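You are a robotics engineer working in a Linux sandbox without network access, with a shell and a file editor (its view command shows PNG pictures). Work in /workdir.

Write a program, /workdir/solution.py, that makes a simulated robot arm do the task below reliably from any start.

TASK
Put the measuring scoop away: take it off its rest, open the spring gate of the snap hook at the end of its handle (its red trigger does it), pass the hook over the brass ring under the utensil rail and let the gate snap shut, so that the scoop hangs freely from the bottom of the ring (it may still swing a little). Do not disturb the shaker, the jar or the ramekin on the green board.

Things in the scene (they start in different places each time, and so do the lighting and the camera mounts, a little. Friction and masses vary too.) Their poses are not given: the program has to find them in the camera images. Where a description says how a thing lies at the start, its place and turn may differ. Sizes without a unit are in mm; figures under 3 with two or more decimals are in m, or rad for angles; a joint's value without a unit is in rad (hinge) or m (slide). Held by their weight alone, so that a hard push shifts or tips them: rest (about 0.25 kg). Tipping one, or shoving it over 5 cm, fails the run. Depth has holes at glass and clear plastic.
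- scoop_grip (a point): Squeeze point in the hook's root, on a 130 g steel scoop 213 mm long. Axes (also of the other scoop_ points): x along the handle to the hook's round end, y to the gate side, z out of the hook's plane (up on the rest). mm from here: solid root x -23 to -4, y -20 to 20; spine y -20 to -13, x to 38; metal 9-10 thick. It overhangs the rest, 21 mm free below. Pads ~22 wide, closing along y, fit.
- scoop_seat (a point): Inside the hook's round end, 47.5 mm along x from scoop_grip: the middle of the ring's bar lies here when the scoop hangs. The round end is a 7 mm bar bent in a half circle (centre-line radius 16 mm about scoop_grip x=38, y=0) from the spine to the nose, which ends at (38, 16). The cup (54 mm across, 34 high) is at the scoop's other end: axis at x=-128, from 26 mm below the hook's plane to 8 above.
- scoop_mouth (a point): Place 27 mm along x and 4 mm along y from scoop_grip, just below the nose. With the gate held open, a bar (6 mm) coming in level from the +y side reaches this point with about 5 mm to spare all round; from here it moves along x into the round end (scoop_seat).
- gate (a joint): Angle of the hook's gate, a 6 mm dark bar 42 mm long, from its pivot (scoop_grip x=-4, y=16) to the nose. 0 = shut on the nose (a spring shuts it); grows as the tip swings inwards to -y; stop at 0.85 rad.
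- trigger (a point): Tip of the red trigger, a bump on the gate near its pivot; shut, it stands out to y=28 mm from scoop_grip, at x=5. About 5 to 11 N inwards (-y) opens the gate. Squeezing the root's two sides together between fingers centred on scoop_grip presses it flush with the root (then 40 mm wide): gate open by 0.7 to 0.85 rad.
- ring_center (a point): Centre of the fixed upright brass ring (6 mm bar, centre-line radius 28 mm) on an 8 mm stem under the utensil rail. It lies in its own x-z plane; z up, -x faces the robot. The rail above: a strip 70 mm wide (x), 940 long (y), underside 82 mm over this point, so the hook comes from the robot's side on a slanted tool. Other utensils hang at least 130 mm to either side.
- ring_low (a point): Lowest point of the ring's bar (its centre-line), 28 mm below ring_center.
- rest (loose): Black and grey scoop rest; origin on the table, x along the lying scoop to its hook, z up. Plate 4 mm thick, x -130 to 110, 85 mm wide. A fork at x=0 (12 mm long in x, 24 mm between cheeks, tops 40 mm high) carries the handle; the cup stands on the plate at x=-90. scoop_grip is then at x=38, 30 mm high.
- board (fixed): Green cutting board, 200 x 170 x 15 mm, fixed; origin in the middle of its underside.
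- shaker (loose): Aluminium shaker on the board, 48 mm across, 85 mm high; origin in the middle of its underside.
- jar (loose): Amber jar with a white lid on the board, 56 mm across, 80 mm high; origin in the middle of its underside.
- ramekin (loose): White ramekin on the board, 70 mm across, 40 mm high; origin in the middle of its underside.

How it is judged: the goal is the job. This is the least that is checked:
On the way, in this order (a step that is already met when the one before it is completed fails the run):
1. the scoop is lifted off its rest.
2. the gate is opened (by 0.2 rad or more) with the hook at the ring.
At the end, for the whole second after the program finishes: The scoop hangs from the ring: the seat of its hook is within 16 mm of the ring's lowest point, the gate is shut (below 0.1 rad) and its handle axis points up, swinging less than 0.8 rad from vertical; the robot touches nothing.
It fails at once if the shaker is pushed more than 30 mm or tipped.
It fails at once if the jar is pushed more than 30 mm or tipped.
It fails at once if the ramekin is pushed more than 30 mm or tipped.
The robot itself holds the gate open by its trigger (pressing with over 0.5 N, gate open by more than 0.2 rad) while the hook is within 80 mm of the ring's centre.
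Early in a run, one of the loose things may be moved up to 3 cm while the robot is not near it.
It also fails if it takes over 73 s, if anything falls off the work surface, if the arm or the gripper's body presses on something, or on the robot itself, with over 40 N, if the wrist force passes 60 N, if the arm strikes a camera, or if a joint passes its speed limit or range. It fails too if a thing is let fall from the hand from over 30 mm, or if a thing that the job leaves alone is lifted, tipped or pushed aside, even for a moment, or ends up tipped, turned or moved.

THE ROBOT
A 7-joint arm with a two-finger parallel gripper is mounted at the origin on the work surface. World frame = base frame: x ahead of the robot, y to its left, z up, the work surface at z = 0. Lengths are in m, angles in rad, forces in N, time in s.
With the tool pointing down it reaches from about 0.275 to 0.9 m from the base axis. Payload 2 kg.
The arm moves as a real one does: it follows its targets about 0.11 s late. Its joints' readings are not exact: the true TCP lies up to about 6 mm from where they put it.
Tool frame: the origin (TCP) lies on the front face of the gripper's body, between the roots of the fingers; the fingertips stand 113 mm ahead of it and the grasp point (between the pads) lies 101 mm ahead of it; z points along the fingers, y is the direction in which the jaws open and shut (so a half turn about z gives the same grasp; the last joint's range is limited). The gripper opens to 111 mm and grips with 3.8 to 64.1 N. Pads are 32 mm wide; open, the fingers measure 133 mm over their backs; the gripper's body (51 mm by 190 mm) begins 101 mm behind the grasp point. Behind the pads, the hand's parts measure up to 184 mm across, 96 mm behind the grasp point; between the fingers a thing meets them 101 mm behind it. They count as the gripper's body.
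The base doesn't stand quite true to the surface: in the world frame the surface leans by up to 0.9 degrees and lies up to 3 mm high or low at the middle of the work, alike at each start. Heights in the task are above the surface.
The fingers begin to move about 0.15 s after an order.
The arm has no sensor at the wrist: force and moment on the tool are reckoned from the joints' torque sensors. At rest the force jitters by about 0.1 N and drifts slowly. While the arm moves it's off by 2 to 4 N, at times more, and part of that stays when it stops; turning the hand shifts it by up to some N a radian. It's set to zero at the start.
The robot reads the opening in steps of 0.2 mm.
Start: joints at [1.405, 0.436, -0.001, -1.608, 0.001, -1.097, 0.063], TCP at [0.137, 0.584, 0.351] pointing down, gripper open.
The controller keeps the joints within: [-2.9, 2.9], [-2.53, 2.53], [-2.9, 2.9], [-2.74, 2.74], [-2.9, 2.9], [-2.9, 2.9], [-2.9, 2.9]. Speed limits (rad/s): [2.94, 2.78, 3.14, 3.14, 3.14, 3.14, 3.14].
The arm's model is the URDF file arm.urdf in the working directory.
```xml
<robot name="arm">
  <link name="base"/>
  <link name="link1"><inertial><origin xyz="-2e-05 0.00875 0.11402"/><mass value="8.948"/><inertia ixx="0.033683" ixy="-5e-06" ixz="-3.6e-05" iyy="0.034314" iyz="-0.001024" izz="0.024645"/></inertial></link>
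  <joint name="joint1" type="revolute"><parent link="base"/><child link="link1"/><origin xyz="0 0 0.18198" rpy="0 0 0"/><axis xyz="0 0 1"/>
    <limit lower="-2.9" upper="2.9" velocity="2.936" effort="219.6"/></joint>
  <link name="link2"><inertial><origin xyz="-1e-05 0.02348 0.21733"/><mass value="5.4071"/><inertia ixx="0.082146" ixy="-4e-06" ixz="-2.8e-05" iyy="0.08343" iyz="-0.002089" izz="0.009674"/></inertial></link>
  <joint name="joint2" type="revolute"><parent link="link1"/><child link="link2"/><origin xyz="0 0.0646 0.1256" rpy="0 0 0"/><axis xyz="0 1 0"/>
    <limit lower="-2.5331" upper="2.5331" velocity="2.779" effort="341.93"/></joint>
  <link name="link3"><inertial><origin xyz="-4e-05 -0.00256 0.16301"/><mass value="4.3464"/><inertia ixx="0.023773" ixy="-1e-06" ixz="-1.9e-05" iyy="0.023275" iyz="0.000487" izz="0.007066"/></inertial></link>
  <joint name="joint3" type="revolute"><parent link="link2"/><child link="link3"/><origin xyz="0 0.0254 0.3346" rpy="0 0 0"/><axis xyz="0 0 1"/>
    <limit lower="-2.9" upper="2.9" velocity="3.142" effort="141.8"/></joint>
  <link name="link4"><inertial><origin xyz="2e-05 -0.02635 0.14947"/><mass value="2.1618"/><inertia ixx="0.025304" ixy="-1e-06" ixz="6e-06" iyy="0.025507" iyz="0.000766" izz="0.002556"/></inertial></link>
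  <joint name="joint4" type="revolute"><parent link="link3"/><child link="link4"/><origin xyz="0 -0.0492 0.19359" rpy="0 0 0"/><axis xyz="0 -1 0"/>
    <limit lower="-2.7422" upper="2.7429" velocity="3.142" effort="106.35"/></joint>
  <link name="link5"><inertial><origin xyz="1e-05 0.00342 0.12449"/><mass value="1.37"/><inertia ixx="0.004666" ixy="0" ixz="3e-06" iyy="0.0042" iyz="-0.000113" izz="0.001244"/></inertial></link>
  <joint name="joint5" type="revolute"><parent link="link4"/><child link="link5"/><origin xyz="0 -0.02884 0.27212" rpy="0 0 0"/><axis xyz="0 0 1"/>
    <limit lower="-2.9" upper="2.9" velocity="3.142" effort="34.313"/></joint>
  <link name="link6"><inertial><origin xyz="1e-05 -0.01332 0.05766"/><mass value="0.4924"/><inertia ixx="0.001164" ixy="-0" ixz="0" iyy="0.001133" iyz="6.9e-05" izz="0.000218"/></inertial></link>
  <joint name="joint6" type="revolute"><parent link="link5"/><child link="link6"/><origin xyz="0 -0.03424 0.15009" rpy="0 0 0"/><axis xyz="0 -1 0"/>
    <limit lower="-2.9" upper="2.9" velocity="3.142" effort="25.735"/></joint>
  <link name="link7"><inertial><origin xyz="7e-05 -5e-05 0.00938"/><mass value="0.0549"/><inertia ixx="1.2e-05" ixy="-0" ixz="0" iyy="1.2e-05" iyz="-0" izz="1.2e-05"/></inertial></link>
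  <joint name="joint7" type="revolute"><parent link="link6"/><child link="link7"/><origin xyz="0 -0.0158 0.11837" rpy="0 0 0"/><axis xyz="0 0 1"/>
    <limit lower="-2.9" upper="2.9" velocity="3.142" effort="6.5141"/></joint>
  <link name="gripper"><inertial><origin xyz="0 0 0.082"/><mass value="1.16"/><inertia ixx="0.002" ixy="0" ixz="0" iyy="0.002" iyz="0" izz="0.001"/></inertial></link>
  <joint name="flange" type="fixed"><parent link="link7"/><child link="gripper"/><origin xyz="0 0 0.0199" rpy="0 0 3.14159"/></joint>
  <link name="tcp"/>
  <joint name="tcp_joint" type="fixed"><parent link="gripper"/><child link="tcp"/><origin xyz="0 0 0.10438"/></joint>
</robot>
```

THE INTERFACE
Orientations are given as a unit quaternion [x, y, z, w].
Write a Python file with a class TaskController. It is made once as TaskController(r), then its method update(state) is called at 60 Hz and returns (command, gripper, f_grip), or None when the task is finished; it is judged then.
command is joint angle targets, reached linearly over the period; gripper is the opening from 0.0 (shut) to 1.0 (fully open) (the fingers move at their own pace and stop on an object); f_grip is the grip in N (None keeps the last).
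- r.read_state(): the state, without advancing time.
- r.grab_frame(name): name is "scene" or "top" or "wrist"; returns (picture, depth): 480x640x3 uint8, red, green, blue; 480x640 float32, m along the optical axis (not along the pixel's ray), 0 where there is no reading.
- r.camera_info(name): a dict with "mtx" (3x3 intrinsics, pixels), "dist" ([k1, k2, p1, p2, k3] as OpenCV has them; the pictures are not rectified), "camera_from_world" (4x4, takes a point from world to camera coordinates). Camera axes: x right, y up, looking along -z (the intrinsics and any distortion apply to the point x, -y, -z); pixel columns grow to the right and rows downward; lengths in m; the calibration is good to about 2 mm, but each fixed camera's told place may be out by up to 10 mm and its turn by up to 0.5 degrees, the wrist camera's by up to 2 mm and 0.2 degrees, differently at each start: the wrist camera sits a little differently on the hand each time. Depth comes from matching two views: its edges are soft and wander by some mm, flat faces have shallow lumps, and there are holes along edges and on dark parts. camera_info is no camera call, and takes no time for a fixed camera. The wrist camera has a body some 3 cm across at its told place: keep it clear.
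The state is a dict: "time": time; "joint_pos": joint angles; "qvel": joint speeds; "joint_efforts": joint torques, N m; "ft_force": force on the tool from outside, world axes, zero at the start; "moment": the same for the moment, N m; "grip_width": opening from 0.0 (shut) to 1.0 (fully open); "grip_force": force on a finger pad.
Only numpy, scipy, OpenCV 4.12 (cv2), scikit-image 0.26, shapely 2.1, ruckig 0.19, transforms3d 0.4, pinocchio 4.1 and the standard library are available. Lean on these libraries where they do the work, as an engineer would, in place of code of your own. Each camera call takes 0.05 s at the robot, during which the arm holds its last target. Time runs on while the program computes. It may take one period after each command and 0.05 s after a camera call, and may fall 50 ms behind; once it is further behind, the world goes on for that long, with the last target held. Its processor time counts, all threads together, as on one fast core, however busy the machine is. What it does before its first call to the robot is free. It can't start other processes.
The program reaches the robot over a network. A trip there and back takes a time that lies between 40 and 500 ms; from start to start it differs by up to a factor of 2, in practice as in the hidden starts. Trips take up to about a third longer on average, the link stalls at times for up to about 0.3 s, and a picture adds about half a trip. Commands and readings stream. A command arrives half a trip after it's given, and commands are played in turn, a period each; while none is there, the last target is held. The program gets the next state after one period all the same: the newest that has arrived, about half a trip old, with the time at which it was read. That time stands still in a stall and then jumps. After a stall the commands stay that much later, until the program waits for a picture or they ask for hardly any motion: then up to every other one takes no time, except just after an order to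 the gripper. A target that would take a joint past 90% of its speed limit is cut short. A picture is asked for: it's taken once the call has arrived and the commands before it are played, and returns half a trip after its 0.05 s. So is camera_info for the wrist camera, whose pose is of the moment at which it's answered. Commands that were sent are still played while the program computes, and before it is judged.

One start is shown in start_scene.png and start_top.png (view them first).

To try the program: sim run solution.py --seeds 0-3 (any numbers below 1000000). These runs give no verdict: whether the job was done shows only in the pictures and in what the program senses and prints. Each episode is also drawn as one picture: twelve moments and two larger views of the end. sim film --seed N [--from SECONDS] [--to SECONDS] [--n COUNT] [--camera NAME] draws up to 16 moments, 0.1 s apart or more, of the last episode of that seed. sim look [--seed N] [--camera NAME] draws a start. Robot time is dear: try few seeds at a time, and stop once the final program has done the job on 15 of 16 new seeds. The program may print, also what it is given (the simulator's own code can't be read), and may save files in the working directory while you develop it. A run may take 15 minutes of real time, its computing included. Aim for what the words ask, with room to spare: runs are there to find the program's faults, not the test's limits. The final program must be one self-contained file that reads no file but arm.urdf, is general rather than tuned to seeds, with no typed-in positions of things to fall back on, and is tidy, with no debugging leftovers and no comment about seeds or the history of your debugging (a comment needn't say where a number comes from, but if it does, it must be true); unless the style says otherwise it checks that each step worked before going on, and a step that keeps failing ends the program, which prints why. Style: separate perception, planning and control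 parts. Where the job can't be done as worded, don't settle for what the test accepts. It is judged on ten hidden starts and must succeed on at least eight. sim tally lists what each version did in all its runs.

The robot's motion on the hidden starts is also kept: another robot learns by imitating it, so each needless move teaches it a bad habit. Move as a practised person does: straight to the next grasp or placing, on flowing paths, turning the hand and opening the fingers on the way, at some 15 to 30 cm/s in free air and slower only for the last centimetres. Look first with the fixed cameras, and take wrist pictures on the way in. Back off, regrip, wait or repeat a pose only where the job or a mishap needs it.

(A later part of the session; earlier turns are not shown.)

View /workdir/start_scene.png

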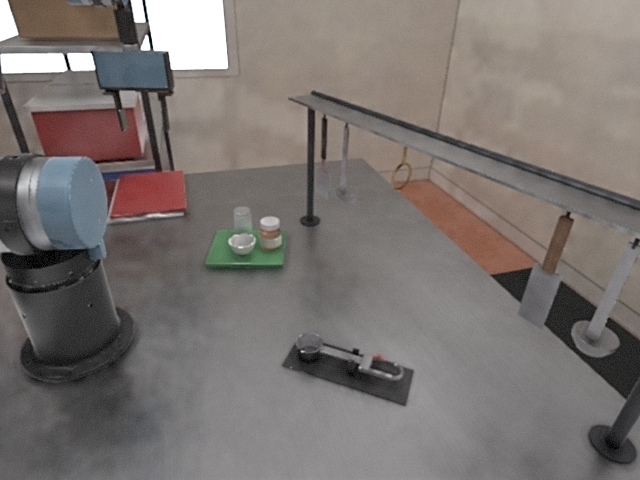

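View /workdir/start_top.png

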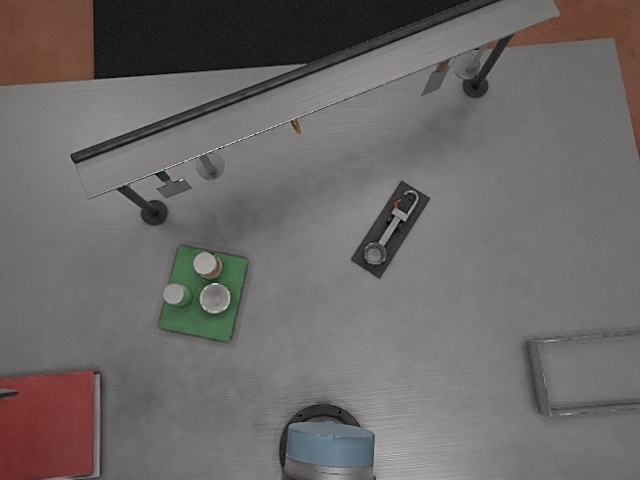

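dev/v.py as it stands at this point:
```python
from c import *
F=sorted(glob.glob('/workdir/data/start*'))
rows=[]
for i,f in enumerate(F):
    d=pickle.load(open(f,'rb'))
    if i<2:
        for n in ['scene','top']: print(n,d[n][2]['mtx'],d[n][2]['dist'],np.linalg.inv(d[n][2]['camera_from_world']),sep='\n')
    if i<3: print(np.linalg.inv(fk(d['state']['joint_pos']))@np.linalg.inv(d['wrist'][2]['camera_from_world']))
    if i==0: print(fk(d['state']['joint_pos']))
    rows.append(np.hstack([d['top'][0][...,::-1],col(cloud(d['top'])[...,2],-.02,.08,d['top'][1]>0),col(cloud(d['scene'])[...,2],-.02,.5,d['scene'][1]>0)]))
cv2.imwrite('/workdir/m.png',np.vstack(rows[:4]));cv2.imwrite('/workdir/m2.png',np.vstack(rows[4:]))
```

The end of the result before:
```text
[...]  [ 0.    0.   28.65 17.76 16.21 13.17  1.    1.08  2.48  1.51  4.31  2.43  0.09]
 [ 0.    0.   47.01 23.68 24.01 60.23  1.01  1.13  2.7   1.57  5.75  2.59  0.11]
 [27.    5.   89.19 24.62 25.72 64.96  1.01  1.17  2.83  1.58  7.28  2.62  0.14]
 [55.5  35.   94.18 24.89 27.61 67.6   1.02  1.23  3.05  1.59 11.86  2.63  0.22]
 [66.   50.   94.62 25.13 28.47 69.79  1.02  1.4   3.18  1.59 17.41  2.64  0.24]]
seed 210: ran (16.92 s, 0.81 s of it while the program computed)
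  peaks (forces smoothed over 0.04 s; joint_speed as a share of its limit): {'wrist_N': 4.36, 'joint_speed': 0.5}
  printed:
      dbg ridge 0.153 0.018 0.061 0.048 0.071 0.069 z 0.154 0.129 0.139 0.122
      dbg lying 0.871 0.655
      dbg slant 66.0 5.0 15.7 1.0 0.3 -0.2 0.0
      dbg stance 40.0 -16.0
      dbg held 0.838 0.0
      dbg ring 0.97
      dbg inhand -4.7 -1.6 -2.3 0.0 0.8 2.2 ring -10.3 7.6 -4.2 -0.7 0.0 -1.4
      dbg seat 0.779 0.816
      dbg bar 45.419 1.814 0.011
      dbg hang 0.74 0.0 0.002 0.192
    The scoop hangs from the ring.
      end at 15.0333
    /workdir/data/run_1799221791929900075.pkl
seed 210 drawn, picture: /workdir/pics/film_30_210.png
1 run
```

```bash
cd /workdir; sed -n '68,620p' solution.py
```

View /workdir/pics/film_30_210.png

```text
    return np.arctan2(matrix[1, 0], matrix[0, 0])


inverse = np.linalg.inv


# ---------------------------------------------------------------------------- perception


class Lens:
    """A camera's intrinsics."""

    def __init__(self, info):
        self.matrix, self.distortion = np.asarray(info["mtx"], float), np.asarray(info["dist"], float)
        ideal = cv2.initInverseRectificationMap(
            self.matrix, self.distortion, None, np.eye(3), (640, 480), cv2.CV_32FC2)[0]
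        self.rays = np.dstack([ideal, np.ones((480, 640), np.float32)])

    def project(self, points):
        """Pixels (column, row) of points in the optical frame."""
        x, y = points[..., 0] / points[..., 2], points[..., 1] / points[..., 2]
        k1, k2, p1, p2, k3 = self.distortion
        r2 = x * x + y * y
        gain = 1 + r2 * (k1 + r2 * (k2 + r2 * k3)) + 2 * (p1 * y + p2 * x)
        return np.stack([x * gain + p2 * r2, y * gain + p1 * r2], -1) * self.matrix.diagonal()[:2] + self.matrix[:2, 2]


class View:
    """One picture, with the world point of each pixel in `cloud` (NaN where there is no depth)."""

    def __init__(self, frame, lens, camera_in_world):
        self.colour, depth = frame
        self.softened = cv2.GaussianBlur(self.colour.astype(np.float32), (0, 0), 1.0)
        self.lens = lens
        self.camera = camera_in_world @ np.diag([1.0, -1.0, -1.0, 1.0])
        self.cloud = cv2.transform(lens.rays * np.where(depth > 0, depth, np.nan)[..., None], self.camera[:3])

    def project(self, points):
        """Pixels (column, row) of world points."""
        return self.lens.project(transform(inverse(self.camera), points))


def sample(image, pixels):
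    """Bilinear samples of a float32 image at pixels of shape (rows, columns, 2); 0 outside it."""
    return cv2.remap(image, pixels.astype(np.float32), None, cv2.INTER_LINEAR)


class Table:
    """The work surface as one camera sees it: a plane z = a x + b y + c."""

    def __init__(self, cloud):
        points = cloud.reshape(-1, 3)
        points = points[np.abs(points[:, 2]) < 0.03]
        if len(points) < 500:
            raise StepFailed("the work surface is not in the picture")
        points = points[::len(points) // 5000 + 1]
        self.plane = np.array([0.0, 0.0, np.median(points[:, 2])])
        for tolerance in (0.012, 0.006, 0.003, 0.002):
            near = points[np.abs(self.height(points)) < tolerance]
            self.plane = np.linalg.lstsq(np.c_[near[:, :2], np.ones(len(near))], near[:, 2], rcond=None)[0]

    def height(self, points):
        return points[..., 2] - points[..., :2] @ self.plane[:2] - self.plane[2]

    def frame(self, x, y, yaw, height):
        """Pose parallel to the surface, `height` above it."""
        lean = pose((x, y, self.plane @ (x, y, 1.0) + height))
        lean[:3, :3] = pin.exp3(np.array([self.plane[1], -self.plane[0], 0.0]))
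        return lean @ pose(yaw=yaw)


@dataclass
class Box:
    """An upright box."""
    centre: np.ndarray
    half: np.ndarray
    yaw: float

    @classmethod
    def between(cls, frame, low, high):
        low, high = np.asarray(low), np.asarray(high)
        return cls(transform(frame, (low + high) / 2), (high - low) / 2, heading(frame))


def blobs(mask, least):
    """Masks of the connected parts of `mask` that have at least `least` pixels, largest first."""
    _, labels, stats, _ = cv2.connectedComponentsWithStats(mask.astype(np.uint8))
    areas = stats[1:, cv2.CC_STAT_AREA]
    return [labels == i + 1 for i in np.argsort(-areas) if areas[i] >= least]


def find_rail(cloud, height, table):
    """Frame in the middle of the rail's top face (x away from the robot), and the y of its two ends."""
    raised = blobs((height > 0.25) & (cloud[..., 0] > 0.25), 3000)
    if not raised:
        raise StepFailed("the utensil rail was not found")
    level = np.median(height[raised[0]])
    face = cloud[raised[0] & (np.abs(height - level) < 0.004)][:, :2]
    middle = face.mean(0)
    across = np.linalg.eigh(np.cov(face.T))[1][:, 0]
    across *= np.sign(across @ middle)
    ends = np.percentile((face - middle) @ (-across[1], across[0]), (0.2, 99.8))
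    return table.frame(*middle, np.arctan2(across[1], across[0]), level), ends


def find_utensils(cloud, height, rail, ends):
    """For each utensil under the rail: its lowest and highest corner in the rail's frame."""
    local = transform(inverse(rail), cloud)
    under = (np.abs(local[..., 0]) < 0.025) & (local[..., 2] < -0.13) & (height > 0.115)
    local = local[cv2.morphologyEx(under.astype(np.uint8), cv2.MORPH_OPEN, np.ones((3, 3))) > 0]
    local = local[(local[:, 1] > ends[0] + 0.06) & (local[:, 1] < ends[1] - 0.06)]
    local = local[np.argsort(local[:, 1])]
    parts = np.split(local, np.flatnonzero(np.diff(local[:, 1]) > 0.008) + 1)
    spans = [np.percentile(part, (3, 97), axis=0) for part in parts if len(part) >= 15]
    return [span + [(-0.006, -0.006, 0.0), (0.0, 0.006, 0.0)] for span in spans if np.ptp(span[:, 1]) > 0.02]


def find_ring(view, rail, ends, utensils):
    """Ring frame, from the thin yellow arc that shows in front of the rail, away from the utensils."""
    red, green, blue = cv2.split(view.colour.astype(np.float32))
    yellow = (np.minimum(red, green) - blue) / (green + 30)
    angles = np.radians(np.arange(35, 100, 5))
    arc = RING_RADIUS * np.c_[-np.sin(angles), 0 * angles, -np.cos(angles)] - (0, 0, RING_UNDER_RAIL)
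    along = np.arange(ends[0] + 0.1, ends[1] - 0.1, 0.001)
    points = transform(rail, arc[None] + along[:, None, None] * (0, 1, 0))
    profile = ndimage.uniform_filter1d(sample(yellow, view.project(points)).mean(1), 5)
    ridge = profile - np.maximum(np.roll(profile, 11), np.roll(profile, -11))
    for low, high in utensils:
        ridge[(along > low[1] - 0.06) & (along < high[1] + 0.06)] = 0
    best = np.argmax(ridge)
    if ridge[best] < 0.03:
        raise StepFailed("the brass ring was not found")
    return pose(transform(rail, (0.0, along[best], -RING_UNDER_RAIL)), heading(rail))


def scoop_pattern():
    """Points (x, y) on the scoop as seen from above, and points on a band around it."""
    grid = np.mgrid[-0.18:0.085:0.001, -0.05:0.05:0.001].transpose(1, 2, 0)
    x, y = grid[..., 0], grid[..., 1]
    from_cup = np.hypot(x - CUP_X, y)
    from_slot = np.hypot(x - np.clip(x, 0.0, BEND_X), y)
    handle = (x > CUP_X + CUP_RADIUS) & (x < 0) & (np.abs(y) < 0.006)
    root = (x > -0.023) & (x < -0.004) & (np.abs(y) < 0.019)
    hook = (x > -0.005) & (np.abs(from_slot - BEND_RADIUS) < 0.003)
    solid = (np.abs(from_cup - 0.025) < 0.003) | handle | root | hook
    away = ndimage.distance_transform_edt(~ndimage.binary_fill_holes(solid))
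    band = (away > 7) & (away < 16) & (np.abs(x - FORK_X) > 0.012)
    return grid[::4, ::4][solid[::4, ::4]], grid[::6, ::6][band[::6, ::6]]


class ScoopMatcher:
    """Scores places (x, y, yaw) of the lying scoop against the heights in a depth picture."""

    SOLID, BAND = scoop_pattern()

    def __init__(self, view, height, table, fringe):
        self.view, self.table = view, table
        tall = cv2.dilate((height > 0.06).astype(np.uint8), np.ones((fringe, fringe), np.uint8))
        seen = np.isfinite(height) & (tall == 0)
        raised = np.where(seen, np.clip((height - 0.007) / 0.014, 0, 1), 0)
        self.field = np.dstack([raised, seen]).astype(np.float32)

    def raised_share(self, places, pattern):
        """For each place: the share of the pattern's seen points that are raised; less if few are seen."""
        turn = np.exp(1j * places[:, 2:])
        flat = places[:, :1] + 1j * places[:, 1:2] + turn * (pattern[:, 0] + 1j * pattern[:, 1])
        points = np.dstack([flat.real, flat.imag, np.zeros(flat.shape)])
        points[..., 2] = GRIP_HEIGHT + 0.004 - self.table.height(points)
        raised, seen = sample(self.field, self.view.project(points)).mean(1).T
        return raised / (seen + 0.1)

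    def score(self, places):
        return self.raised_share(places, self.SOLID) - self.raised_share(places, self.BAND)

    def search(self, place, reach, turn, rounds):
        """Best place within `reach` and `turn` of `place`, on ever finer grids, and its score."""
        for count in rounds:
            grid = np.mgrid[-1:1:count * 1j, -1:1:count * 1j, -1:1:5j].reshape(3, -1).T
            places = place + grid * (reach, reach, turn)
            scores = self.score(places)
            place = places[np.argmax(scores)]
            reach, turn = reach * 2 / (count - 1), turn / 2
        return place, scores.max()


def find_scoop(view, cloud, height, table):
    """Pose of the lying scoop in the top picture: round rims are tried as its cup."""
    matcher = ScoopMatcher(view, height, table, fringe=5)
    radius = 0.025 * view.lens.matrix[0, 0] / view.camera[2, 3]
    distance = np.hypot(*np.mgrid[-20:21, -20:21]) - radius
    rim, around = np.abs(distance) < 1.5, (np.abs(distance) > 4) & (distance < 8)
    response = cv2.filter2D(matcher.field[..., 0], -1, rim / rim.sum() - around / around.sum())
    peaks = (response == cv2.dilate(response, np.ones((15, 15)))) & (response > 0.2) & np.isfinite(height)
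    cups = cloud[peaks][np.argsort(-response[peaks])[:6]]
    if not len(cups):
        raise StepFailed("the scoop was not found")
    yaws = np.radians(np.arange(-180, 180, 5))
    offsets = np.c_[-CUP_X * np.cos(yaws), -CUP_X * np.sin(yaws), yaws]
    places = np.vstack([offsets + (*cup[:2], 0.0) for cup in cups])
    place, score = matcher.search(places[np.argmax(matcher.score(places))], 0.012, 0.1, (7, 5))
    if score < 0.45:
        raise StepFailed("the scoop was not found")
    return table.frame(*place, GRIP_HEIGHT)


def find_standing_things(cloud, height, table, scoop):
    """Boxes around what stands on the work surface, but for the robot and the scoop's rest."""
    local = transform(inverse(scoop), cloud)
    on_rest = (np.abs(local[..., 0] + 0.048) < 0.13) & (np.abs(local[..., 1]) < 0.05)
    low = (height < 0.115) & ~on_rest & (np.hypot(cloud[..., 0], cloud[..., 1]) > 0.17)
    boxes = []
    for level, ceiling in ((0.01, 0.025), (0.028, 0.06), (0.065, 0.115)):
        mask = cv2.morphologyEx((low & (height > level)).astype(np.uint8), cv2.MORPH_OPEN, np.ones((3, 3)))
        for blob in blobs(mask, 80):
            top = min(height[blob].max() + 0.005, ceiling)
            (x, y), (length, width), degrees = cv2.minAreaRect(cloud[blob][:, :2].astype(np.float32))
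            frame = table.frame(x, y, np.radians(degrees), 0.0)
            boxes.append(Box.between(frame, (-length / 2, -width / 2, -0.1), (length / 2, width / 2, top)))
    return boxes


def rail_boxes(rail, ends, utensils):
    """Boxes around the rail, its posts and the utensils, drawn out away from the robot."""
    far, ground = 0.3, -0.5
    return [Box.between(rail, (-RAIL_HALF_WIDTH, ends[0], -0.005), (far, ends[1], 0.012)),
            Box.between(rail, (0.0, ends[0], ground), (far, ends[0] + 0.045, 0.0)),
            Box.between(rail, (0.0, ends[1] - 0.045, ground), (far, ends[1], 0.0)),
            *(Box.between(rail, low, (far, high[1], 0.0)) for low, high in utensils)]


@dataclass
class Scene:
    """What the top camera tells about the work place."""
    scoop: np.ndarray
    ring: np.ndarray
    boxes: list


def survey(view):
    """The scene, with the camera's error in height taken out by way of the work surface."""
    cloud = view.cloud
    table = Table(cloud)
    height = table.height(cloud)
    rail, ends = find_rail(cloud, height, table)
    utensils = find_utensils(cloud, height, rail, ends)
    ring = find_ring(view, rail, ends, utensils)
    scoop = find_scoop(view, cloud, height, table)
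    boxes = rail_boxes(rail, ends, utensils) + find_standing_things(cloud, height, table, scoop)
    error = np.array([0.0, 0.0, table.plane @ (*(scoop[:2, 3] + ring[:2, 3]) / 2, 1.0)])
    boxes = [Box(box.centre - error, box.half, box.yaw) for box in boxes]
    return Scene(shifted(scoop, -error), shifted(ring, -error), boxes)


class Shape:
    """A thing made of round bars, given as rows (x, y, z, radius) of spheres along their centre lines.

    `hiding` are further spheres that have no outline of their own.
    """

    def __init__(self, bars, hiding):
        self.bars, self.spheres = np.vstack(bars), np.vstack([*bars, *hiding])
        self.tree = cKDTree(self.bars[:, :3])

    def distance(self, points):
        """Distance of points, given in the shape's frame, from the centre lines of its bars."""
        return self.tree.query(points)[0]

    def outline(self, eye):
        """Points on the outline as seen from `eye`, and their outward normals, in the shape's frame."""
        sights = self.spheres[:, :3] - eye
        ranges = np.linalg.norm(sights, axis=1)
        sights /= ranges[:, None]
        bars, along = self.bars[::2], sights[:len(self.bars):2]
        across = np.cross(along, (0.6, 0.8, 0.0) if abs(along[0, 2]) > 0.5 else (0.0, 0.0, 1.0))
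        across /= np.linalg.norm(across, axis=1, keepdims=True)
        angles = np.linspace(0, 2 * np.pi, 32, endpoint=False)[:, None, None]
        normals = np.cos(angles) * across + np.sin(angles) * np.cross(along, across)
        points, normals = (bars[:, :3] + bars[:, 3:] * normals).reshape(-1, 3), normals.reshape(-1, 3)
        rays = (points - eye) / np.linalg.norm(points - eye, axis=1, keepdims=True)
        free = np.all(rays @ sights.T < np.cos(0.99 * self.spheres[:, 3] / ranges), axis=1)
        return points[free], normals[free]


def straight_bar(start, end, radius):
    centres = np.linspace(start, end, int(np.linalg.norm(np.subtract(end, start)) / 0.0008) + 2)
    return np.c_[centres, np.full(len(centres), radius)]


def bent_bar(centre, first, second, span, radius):
    """A bar along centre + cos(a) first + sin(a) second, for a from 0 to `span`."""
    angles = np.linspace(0, span, int(span * np.linalg.norm(first) / 0.0008))[:, None]
    return np.c_[centre + np.cos(angles) * first + np.sin(angles) * second, np.full(len(angles), radius)]


RING = Shape([bent_bar((0, 0, 0), (RING_RADIUS, 0, 0), (0, 0, RING_RADIUS), 2 * np.pi, RING_BAR),
              straight_bar((0, 0, RING_RADIUS + 0.004), (0, 0, 0.05), 0.004)],
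             [straight_bar((0, 0, 0.05), (0, 0, 0.06), 0.0042)])
HOOK_BARS = [bent_bar((BEND_X, 0, 0), (0, -BEND_RADIUS, 0), (BEND_RADIUS, 0, 0), np.pi, HOOK_BAR),
             straight_bar((0.012, -0.0164, 0), (BEND_X, -0.0164, 0), 0.0038)]
SPINE_FOOT = straight_bar((0, -0.0164, 0), (0.012, -0.0164, 0), 0.004)
OPEN_HOOK = Shape(HOOK_BARS, [SPINE_FOOT])
SHUT_HOOK = Shape(HOOK_BARS, [SPINE_FOOT, straight_bar((0.025, BEND_RADIUS, 0), (0.036, BEND_RADIUS, 0), 0.0037)])


def colour_edges(view, points, normals, reach):
    """For world points on an outline: how far along its normal the picture's edge lies, and if there is one.

    The outermost clear edge counts, since highlights make stronger ones inside shiny metal.
    """
    steps = np.linspace(reach, -reach, 33)
    profiles = sample(view.softened, view.project(points[:, None] + steps[:, None] * normals[:, None]))
    slopes = np.linalg.norm(np.gradient(profiles, steps * 1000, axis=1), axis=2)
    inner = slopes[:, 1:-1]
    peaks = (inner >= slopes[:, :-2]) & (inner >= slopes[:, 2:])
    clear = peaks & (inner > np.maximum(8.0, 0.4 * inner.max(1, keepdims=True)))
    return steps[1:-1][np.argmax(clear, axis=1)], clear.any(1)


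def fit_shape(view, points, shape, guess, doubt):
    """The shape's pose near `guess`, and the share of its outline that is confirmed by the picture.

    Depth points bring it close and fix its range; colour edges, which are sharper, then fix the rest.
    `doubt` says how far the guess may be out, as three shifts and three turns in its own frame.
    """
    local = transform(inverse(guess), points)
    change = np.zeros(6)
    outline = normals = edges = np.zeros((0, 3))

    def moved(change):
        return pin.SE3(pin.exp3(change[3:]), change[:3]).homogeneous

    def depth_misses(change, local):
        return shape.distance((local - change[:3]) @ pin.exp3(change[3:]))

    def edge_misses(change):
        return ((transform(moved(change), outline) - edges) * normals).sum(1)

    def misses(change):
        errors = np.r_[depth_misses(change, near) / 0.003, edge_misses(change) / 0.0004]
        return np.r_[errors / (1 + errors ** 2) ** 0.4, 3 * change / doubt]

    for depth_reach, edge_reach in ((0.009, 0), (0.006, 0), (0.005, 0.0035), (0.005, 0.003), (0.005, 0.0015)):
        near = local[depth_misses(change, local) < depth_reach]
        near = near[::len(near) // 200 + 1]
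        if edge_reach:
            now = guess @ moved(change)
            outline, normals = shape.outline(transform(inverse(now), view.camera[:3, 3]))
            offsets, found = colour_edges(view, transform(now, outline), normals @ now[:3, :3].T, edge_reach)
            edges = transform(moved(change), outline + offsets[:, None] * normals)[found]
            outline, normals = outline[found], normals[found] @ moved(change)[:3, :3].T
        change = least_squares(misses, change, x_scale=doubt, method="lm", ftol=1e-3, max_nfev=80).x
    return guess @ moved(change), np.sum(np.abs(edge_misses(change)) < 0.0007) / len(found)


def points_near(view, centre, radius):
    """Depth points around `centre`, each pushed along its ray from a bar's face to its middle."""
    points = view.cloud.reshape(-1, 3)
    points = points[np.abs(points[:, 2] - centre[2]) < radius]
    points = points[np.linalg.norm(points - centre, axis=1) < radius]
    rays = points - view.camera[:3, 3]
    return points + 0.0025 * rays / np.linalg.norm(rays, axis=1, keepdims=True)


def locate_lying_scoop(view, guess):
    """Pose of the scoop on its rest in a wrist picture; it may have been moved since `guess`."""
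    table = Table(view.cloud)
    matcher = ScoopMatcher(view, table.height(view.cloud), table, fringe=9)
    place, score = matcher.search(np.r_[guess[:2, 3], heading(guess)], 0.05, 0.24, (17, 7, 5))
    scoop = table.frame(*place, GRIP_HEIGHT)
    scoop, share = fit_shape(view, points_near(view, transform(scoop, (BEND_X, 0, 0)), 0.035), SHUT_HOOK, scoop,
                             np.array([0.003, 0.003, 0.0005, 0.001, 0.001, 0.01]))
    if score < 0.5 or share < 0.3:
        raise StepFailed("the wrist camera does not see the scoop")
    return scoop


def locate_held_scoop(view, expected):
    """Pose of the scoop between the fingers, with a check that its gate is open."""
    points = points_near(view, transform(expected, (0.042, 0, 0)), 0.028)
    scoop, share = fit_shape(view, points, OPEN_HOOK, expected, np.array([0.004, 0.002, 0.004, 0.03, 0.04, 0.08]))
    in_mouth = np.abs(transform(inverse(scoop), points) - (0.026, 0.014, 0.0)) < (0.004, 0.006, 0.006)
    if share < 0.3:
        raise StepFailed("the hook is not seen between the fingers")
    if in_mouth.all(1).sum() > 40:
        raise StepFailed("the gate is not open far enough")
    return scoop


def locate_ring(view, guess, scoop):
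    """Pose of the ring in a wrist picture that also shows the held scoop, at the pose `scoop`."""
    points = points_near(view, guess[:3, 3], 0.06)
    from_scoop = transform(inverse(scoop), points)
    points = points[(from_scoop[:, 1] > 0.026) & (from_scoop[:, 0] > 0.018)]
    if len(points) < 200:
        raise StepFailed("the wrist camera does not see the ring")
    x, y, z = transform(inverse(guess), points[::len(points) // 120 + 1]).T
    shifts = np.mgrid[-0.028:0.029:0.004, -0.028:0.029:0.004, -0.02:0.021:0.004].reshape(3, -1)
    dx, dy, dz = shifts[..., None]
    misses = np.minimum(np.hypot(np.hypot(x - dx, z - dz) - RING_RADIUS, y - dy), 0.008).sum(1)
    ring, share = fit_shape(view, points, RING, guess @ pose(shifts[:, np.argmin(misses)]),
                            np.array([0.008, 0.008, 0.008, 0.02, 0.02, 0.15]))
    if share < 0.3:
        raise StepFailed("the wrist camera does not see the ring")
    return ring


def bar_in_hook(view, ring, scoop):
    """Where the ring's bar passes through the plane of the held hook, in the scoop's frame."""
    points = points_near(view, ring[:3, 3], 0.05)
    scoop, hook_share = fit_shape(view, points[RING.distance(transform(inverse(ring), points)) > 0.006], OPEN_HOOK,
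                                  scoop, np.array([0.001, 0.001, 0.001, 0.01, 0.02, 0.02]))
    ring, ring_share = fit_shape(view, points[OPEN_HOOK.distance(transform(inverse(scoop), points)) > 0.006], RING,
                                 ring, np.array([0.003, 0.003, 0.003, 0.01, 0.01, 0.02]))
    if min(hook_share, ring_share) < 0.2:
        raise StepFailed("hook and ring are not seen together")
    lower_half = RING.bars[RING.bars[:, 2] < 0, :3]
    bar = transform(inverse(scoop) @ ring, lower_half)
    return bar[np.argmin(np.abs(bar[:, 2]))]


def check_hanging(view, ring):
    """Raises unless the hook is seen hanging from the bottom of the ring with no gate across its inside."""
    ring = fit_shape(view, points_near(view, transform(ring, (0.0, 0.0, 0.02)), 0.04), RING, ring,
                     np.array([0.004, 0.004, 0.004, 0.01, 0.01, 0.02]))[0]
    lowest = transform(ring, (0.0, 0.0, -RING_RADIUS))
    points = points_near(view, lowest, 0.045)
    points = points[RING.distance(transform(inverse(ring), points)) > 0.006]
    if len(points) < 300:
        raise StepFailed("the scoop is not on the ring")
    few = points[::len(points) // 80 + 1]
    guesses = [pose(transform(ring, (slide, 0.0, -APEX_ON_RING)), heading(ring) + turn,
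                    swing - np.pi / 2) @ pose(-APEX)
               for slide in (-0.007, 0.0, 0.007) for turn in np.linspace(-0.8, 0.8, 7)
               for swing in np.linspace(-0.75, 0.75, 9)]
    local = np.vstack([transform(inverse(guess), few) for guess in guesses])
    misses = np.minimum(SHUT_HOOK.distance(local), 0.008).reshape(len(guesses), -1).sum(1)
    scoop, share = fit_shape(view, points, SHUT_HOOK, guesses[np.argmin(misses)],
                             np.array([0.004, 0.004, 0.004, 0.15, 0.15, 0.1]))
    inside = np.abs(transform(inverse(scoop), points) - (0.02, 0.0, 0.0)) < (0.008, 0.007, 0.008)
    if share < 0.2 or np.linalg.norm(transform(scoop, SEAT) - lowest) > 0.014:
        raise StepFailed("the hook is not seen at the bottom of the ring")
    if inside.all(1).sum() > 100:
        raise StepFailed("the gate has not shut")


# ------------------------------------------------------------------------------ planning

FAST, NEAR, SLOW = 0.28, 0.12, 0.05


class Arm:
    """Kinematics of the arm, and spheres that cover it."""

    LIMITS = np.array([2.8, 2.4, 2.8, 2.62, 2.8, 2.8, 2.8])
    POSTURE_WEIGHTS = np.array([0.02, 0.02, 1.0, 0.02, 0.2, 0.02, 0.02])
    # Rows of (x, y, z, radius) in the frames of joints 4, 5 and 6.
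    LINK_SPHERES = {
        4: [(0, -0.02, 0, 0.065), (0, 0.07, 0, 0.07), *((0, -0.027, z, 0.043) for z in (0.1, 0.16, 0.22, 0.28))],
        5: [(0, 0.005, 0.075, 0.033), (0, -0.03, 0.15, 0.043), (0, 0.005, 0.15, 0.04), (0, 0.04, 0.15, 0.043)],
        6: [(0, -0.016, 0.06, 0.028), (0, -0.016, 0.11, 0.028)],
    }

    def __init__(self):
        beside = os.path.join(os.path.dirname(os.path.abspath(__file__)), "arm.urdf")
        self.model = pin.buildModelFromUrdf(beside if os.path.exists(beside) else "arm.urdf")
        self.data = self.model.createData()
        self.tcp = self.model.getFrameId("tcp")

    def tool(self, q):
        pin.forwardKinematics(self.model, self.data, q)
        return pin.updateFramePlacement(self.model, self.data, self.tcp).homogeneous

    def frames(self, qs):
        """For each row of joint angles: the poses of the sphere-bearing links and of the tool."""
        out = np.empty((len(qs), 4, 4, 4))
        for i, q in enumerate(qs):
            out[i, 3] = self.tool(q)
            for k, joint in enumerate(self.LINK_SPHERES):
                out[i, k] = self.data.oMi[joint].homogeneous
        return out

    def solve(self, target, seed):
        """Joint angles for a tool pose with the elbow up and the forearm little rolled, or None."""
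        q, freedom = seed.copy(), 1 / self.POSTURE_WEIGHTS
        for _ in range(60):
            now = self.tool(q)
            error = np.r_[target[:3, 3] - now[:3, 3], pin.log3(target[:3, :3] @ now[:3, :3].T)]
            jacobian = pin.computeFrameJacobian(self.model, self.data, q, self.tcp, pin.LOCAL_WORLD_ALIGNED)
            relax = -0.5 * q * (0, 0, 1, 0, 1, 0, 0)
            weighted = freedom[:, None] * jacobian.T
            step = relax + weighted @ np.linalg.solve(jacobian @ weighted + 1e-7 * np.eye(6), error - jacobian @ relax)
            size = np.abs(step).max()
            q += step * min(1.0, 0.35 / max(size, 1e-9))
            if size < 3e-4:
                break
        reached = np.abs(self.tool(q) - target).max() < 3e-4
        return q if reached and np.all(np.abs(q) < self.LIMITS + 0.08) else None

    def solve_each(self, targets, seed):
        """Joint angles for tool poses in a row, or None if one is out of reach."""
        qs = []
        for target in targets:
            seed = self.solve(target, seed)
            if seed is None:
                return None
            qs.append(seed)
        return np.array(qs)

    @staticmethod
    def facing(position):
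        """A seed for `solve`: the arm bent over `position`."""
        return np.array([np.arctan2(position[1], position[0]), 0.4, 0.0, -2.0, 0.0, 0.0, 0.0])


class Clearance:
    """How far the arm, the hand and a held scoop are from the things around and from each other."""

    BASE = Box(np.array([0.0, 0.0, 0.15]), np.array([0.085, 0.085, 0.25]), 0.0)
    # Set low, as the surface's place is known better than the margins allow for.
    SURFACE = Box(np.array([0.5, 0.0, -0.508]), np.array([2.0, 2.0, 0.5]), 0.0)
    HAND = ([(0, y, z, 0.028) for y in (-0.068, -0.034, 0.0, 0.034, 0.068) for z in (-0.026, -0.078)]
            + [(x, y, z, 0.01) for x in (-0.019, 0.019) for y in (-0.088, 0.088) for z in (-0.007, -0.097)])
    # The forearm as a rod along the axis of joint 5.
    FOREARM_SPAN, FOREARM_RADIUS = (-0.2, 0.1), 0.04
    SCOOP = [(CUP_X, 0, -0.009, 0.033), (-0.08, 0, 0, 0.012), (-0.045, 0, 0, 0.012), (BEND_X, 0, 0, 0.02)]

    def __init__(self, arm, camera, boxes, scoop_in_tool=None):
        self.arm = arm
        spread = 0.043 if scoop_in_tool is None else 0.025
        fingers = [(0, y, z, 0.018) for y in (-spread, spread) for z in (0.03, 0.065, 0.098)]
        on_tool = [(*camera, 0.024), *self.HAND, *fingers]
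        if scoop_in_tool is not None:
            on_tool += [(*transform(scoop_in_tool, sphere[:3]), sphere[3]) for sphere in self.SCOOP]
        groups = [*arm.LINK_SPHERES.values(), on_tool]
        self.link = np.repeat(np.arange(4), [len(group) for group in groups])
        spheres = np.vstack(groups)
        self.offsets, self.radii = np.c_[spheres[:, :3], np.ones(len(spheres))], spheres[:, 3]
        self.on_tool = self.link == 3
        boxes = [*boxes, self.BASE, self.SURFACE]
        to_box = np.array([inverse(pose(box.centre, box.yaw))[:3] for box in boxes])
        self.to_boxes = to_box.transpose(1, 0, 2).reshape(-1, 4).T
        self.halves = np.array([box.half for box in boxes]).T

    def gaps(self, frames):
        """For each sphere, its gap to the nearest box or, if it is on the tool, to the forearm."""
        centres = np.einsum("nsij,sj->nsi", frames[:, self.link], self.offsets)
        beyond = np.abs((centres @ self.to_boxes).reshape(*centres.shape[:2], 3, -1)) - self.halves
        outside = np.sqrt((np.maximum(beyond, 0) ** 2).sum(2))
        distances = (outside + np.minimum(beyond.max(2), 0)).min(2)
        forearm = frames[:, 1]
        local = (centres[:, self.on_tool, :3] - forearm[:, None, :3, 3]) @ forearm[:, :3, :3]
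        local[..., 2] -= np.clip(local[..., 2], *self.FOREARM_SPAN)
        to_forearm = np.linalg.norm(local, axis=2) - self.FOREARM_RADIUS
```

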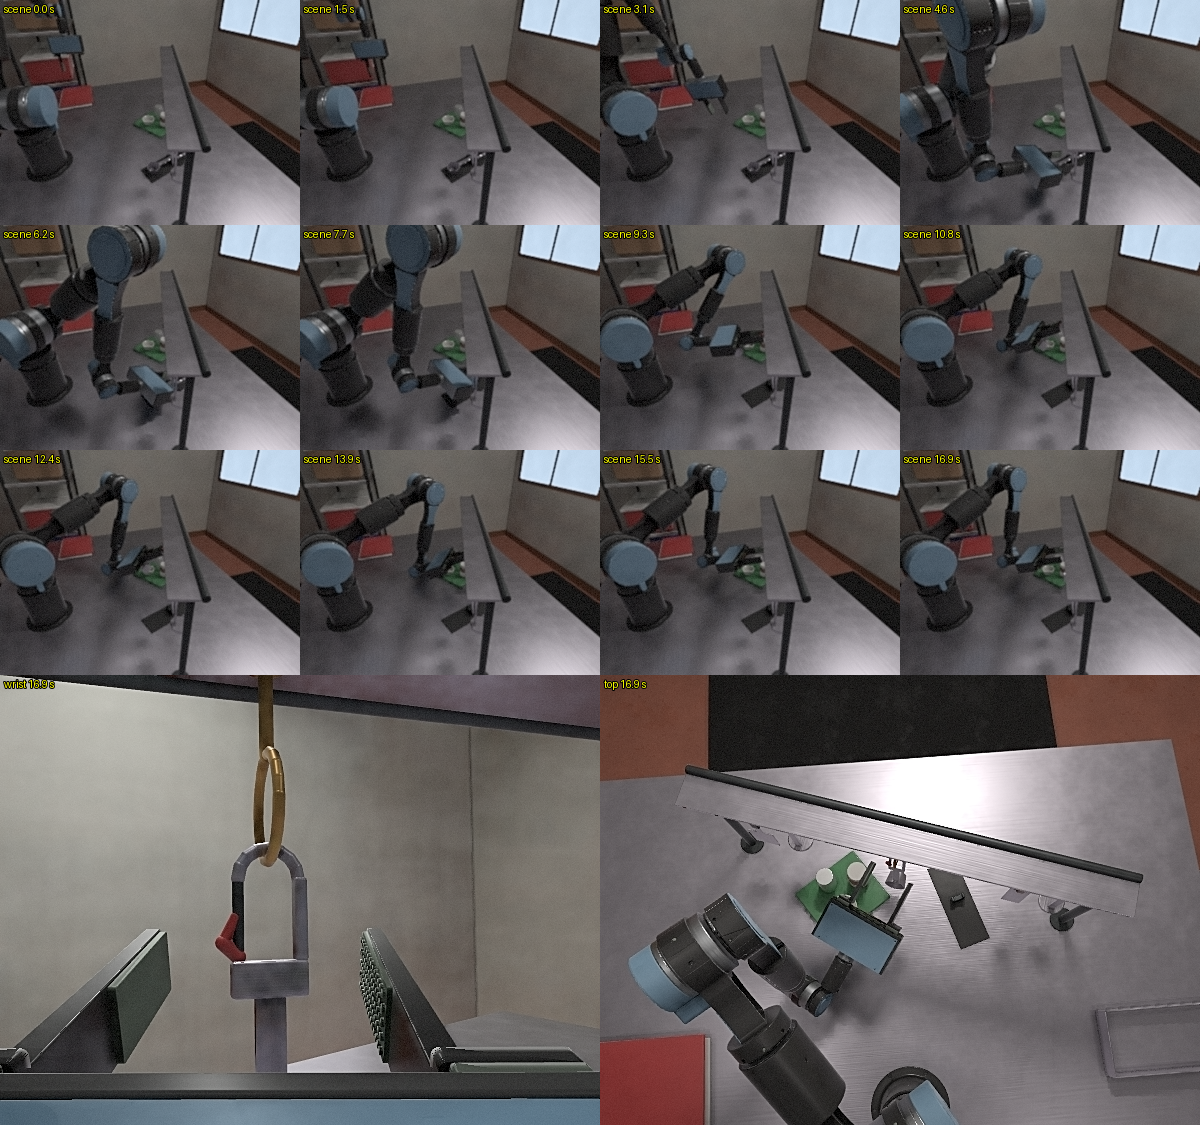

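```bash
cd /workdir; sim run solution.py --seeds 1000-1003
```

```text
seed 1000: ran (15.54 s, 0.68 s of it while the program computed)
  peaks (forces smoothed over 0.04 s; joint_speed as a share of its limit): {'wrist_N': 6.8, 'joint_speed': 0.47}
  printed:
    The scoop hangs from the ring.
seed 1001: ran (16.91 s, 0.66 s of it while the program computed)
  peaks (forces smoothed over 0.04 s; joint_speed as a share of its limit): {'wrist_N': 2.69, 'joint_speed': 0.5}
  printed:
    The scoop hangs from the ring.
seed 1002: ran (16.05 s, 0.68 s of it while the program computed)
  peaks (forces smoothed over 0.04 s; joint_speed as a share of its limit): {'wrist_N': 5.84, 'joint_speed': 0.51}
  printed:
    The scoop hangs from the ring.
seed 1003: ran (15.83 s, 0.75 s of it while the program computed)
  peaks (forces smoothed over 0.04 s; joint_speed as a share of its limit): {'wrist_N': 6.09, 'joint_speed': 0.5}
  printed:
    The scoop hangs from the ring.
seed 1000 drawn, picture: /workdir/pics/film_34_1000.png
seed 1001 drawn, picture: /workdir/pics/film_34_1001.png
seed 1002 drawn, picture: /workdir/pics/film_34_1002.png
seed 1003 drawn, picture: /workdir/pics/film_34_1003.png
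4 run
```

View /workdir/pics/film_34_1000.png

```bash
cd /workdir; cat > dev/ends.py <<'E'
import sys,glob,cv2,numpy as np
T=[]
for s in sys.argv[1:]:
    f=sorted(glob.glob(f'/workdir/pics/film_*_{s}.png'),key=lambda p:int(p.split('_')[1]))[-1]
    im=cv2.imread(f)[675:].copy(); cv2.putText(im,s,(480,30),0,1,(0,255,255),2); T.append(cv2.resize(im,None,fx=.75,fy=.75,interpolation=cv2.INTER_AREA))
cv2.imwrite('/workdir/m.png',np.vstack(T))
E
python3 dev/ends.py 1001 1002 1003
```

View /workdir/m.png

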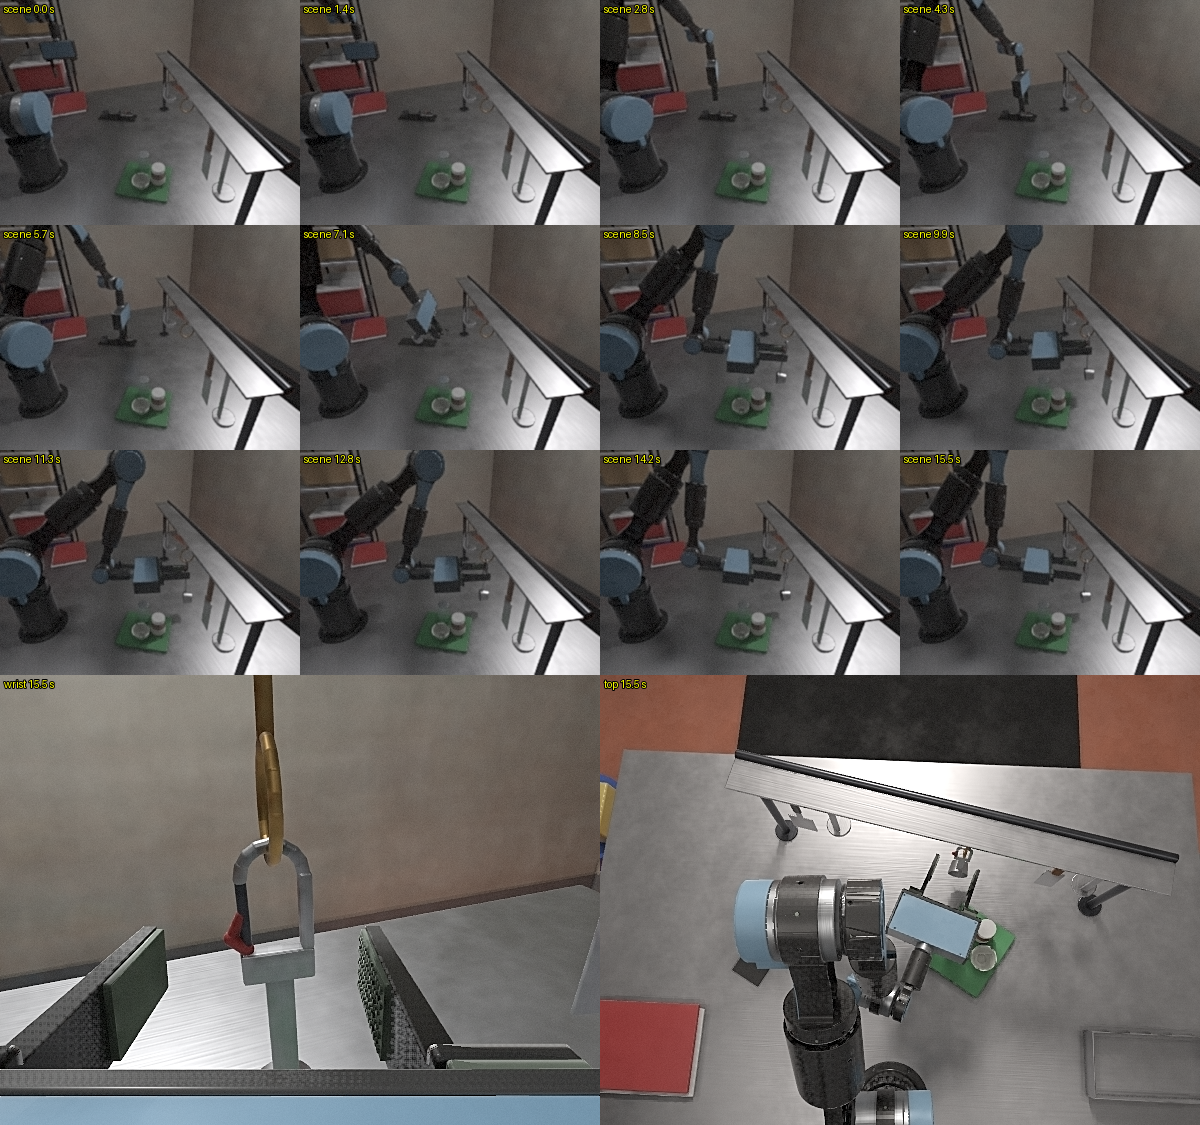

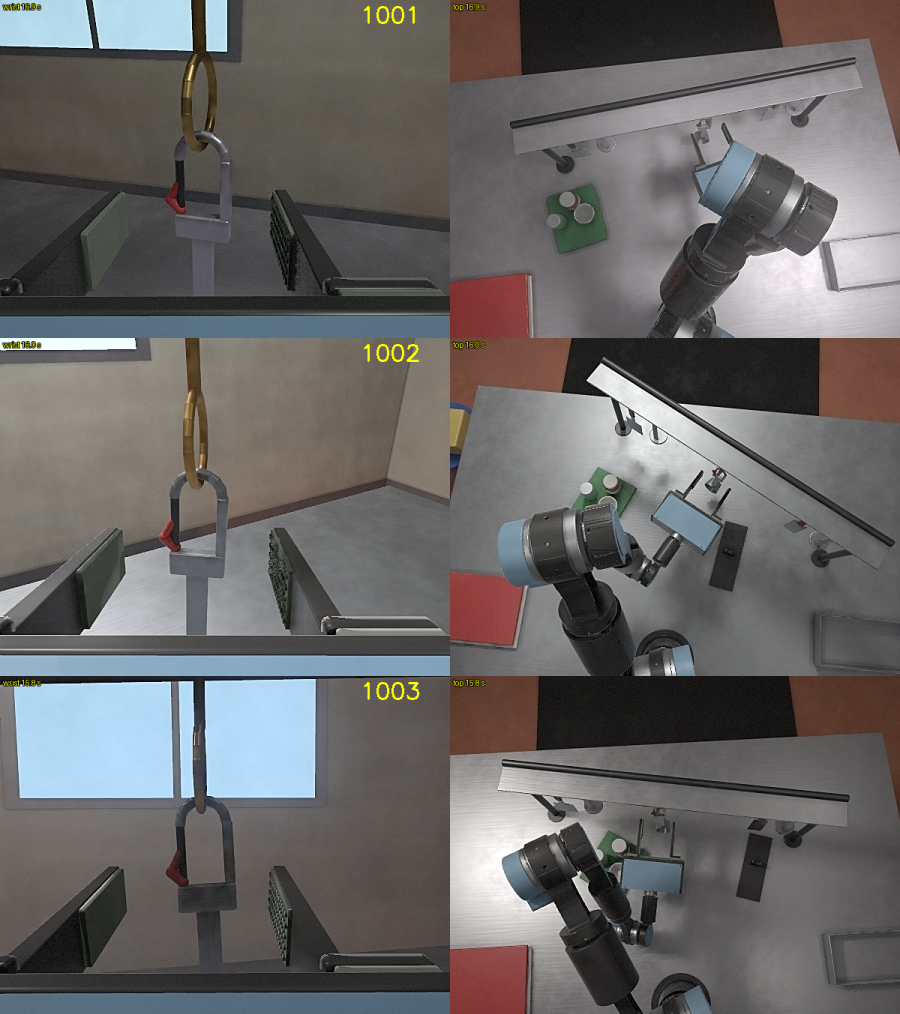

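```bash
cd /workdir; sim run solution.py --seeds 1004-1007 | grep -v drawn; python3 dev/ends.py 1004 1005 1006 1007
```

View /workdir/m.png

```text
seed 1004: ran (14.08 s, 0.68 s of it while the program computed)
  peaks (forces smoothed over 0.04 s; joint_speed as a share of its limit): {'wrist_N': 5.58, 'joint_speed': 0.47}
  printed:
    The scoop hangs from the ring.
seed 1005: ran (16.82 s, 0.66 s of it while the program computed)
  peaks (forces smoothed over 0.04 s; joint_speed as a share of its limit): {'wrist_N': 5.51, 'joint_speed': 0.49}
  printed:
    The scoop hangs from the ring.
seed 1006: ran (15.04 s, 0.68 s of it while the program computed)
  peaks (forces smoothed over 0.04 s; joint_speed as a share of its limit): {'wrist_N': 3.01, 'joint_speed': 0.5}
  printed:
    The scoop hangs from the ring.
seed 1007: ran (14.3 s, 0.62 s of it while the program computed)
  peaks (forces smoothed over 0.04 s; joint_speed as a share of its limit): {'wrist_N': 5.47, 'joint_speed': 0.5}
  printed:
    The scoop hangs from the ring.
4 run
```

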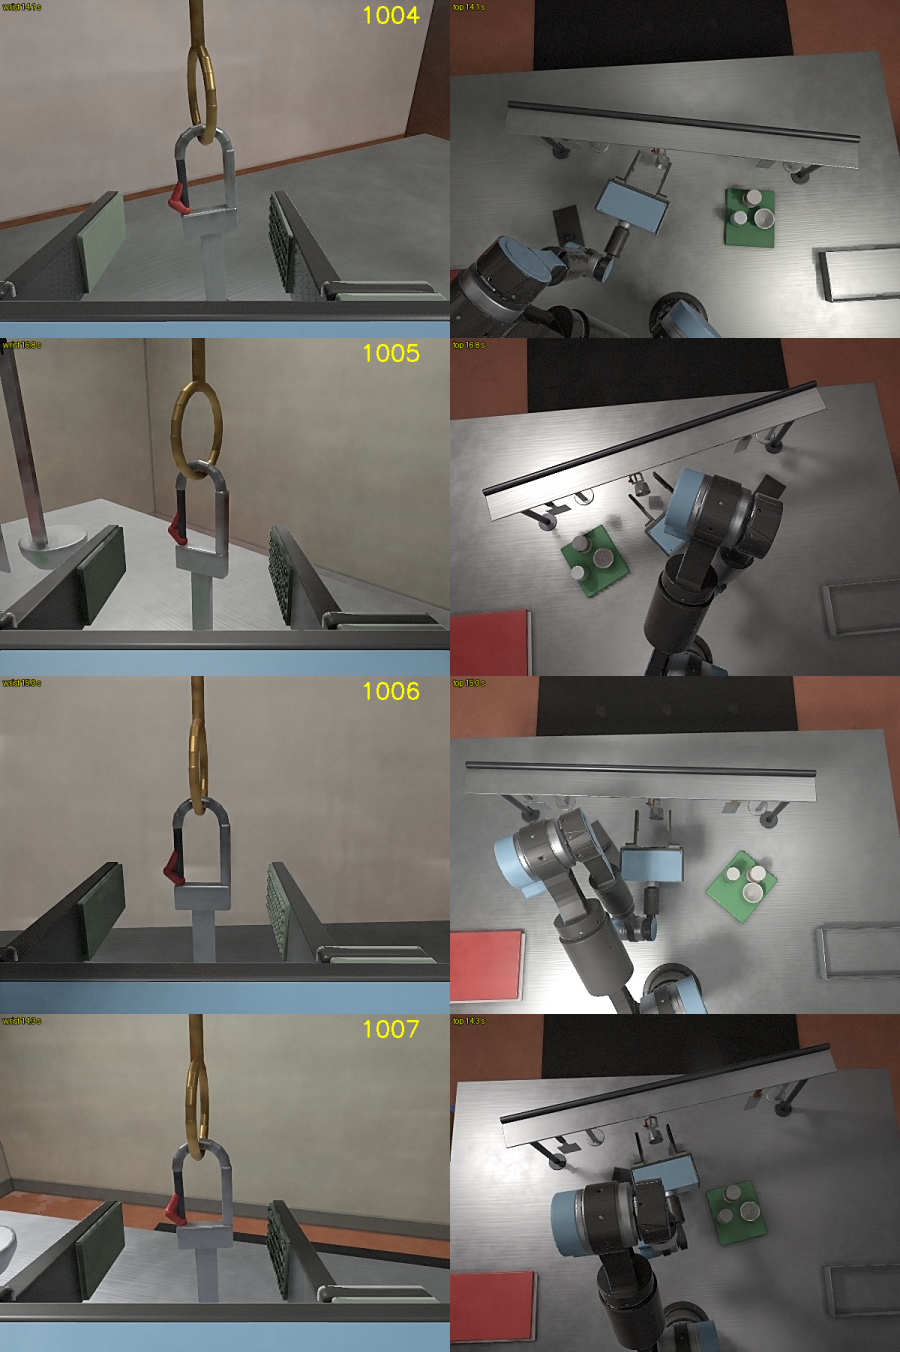

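```bash
cd /workdir; sim run solution.py --seeds 1008-1011 | grep -v drawn; python3 dev/ends.py 1008 1009 1010 1011
```

View /workdir/m.png

```text
seed 1008: ran (16.32 s, 0.67 s of it while the program computed)
  peaks (forces smoothed over 0.04 s; joint_speed as a share of its limit): {'wrist_N': 3.89, 'joint_speed': 0.49}
  printed:
    The scoop hangs from the ring.
seed 1009: ran (15.59 s, 0.68 s of it while the program computed)
  peaks (forces smoothed over 0.04 s; joint_speed as a share of its limit): {'wrist_N': 3.33, 'joint_speed': 0.5}
  printed:
    The scoop hangs from the ring.
seed 1010: ran (15.07 s, 0.68 s of it while the program computed)
  peaks (forces smoothed over 0.04 s; joint_speed as a share of its limit): {'wrist_N': 5.87, 'joint_speed': 0.5}
  printed:
    The scoop hangs from the ring.
seed 1011: ran (15.39 s, 0.66 s of it while the program computed)
  peaks (forces smoothed over 0.04 s; joint_speed as a share of its limit): {'wrist_N': 4.38, 'joint_speed': 0.5}
  printed:
    The scoop hangs from the ring.
4 run
```

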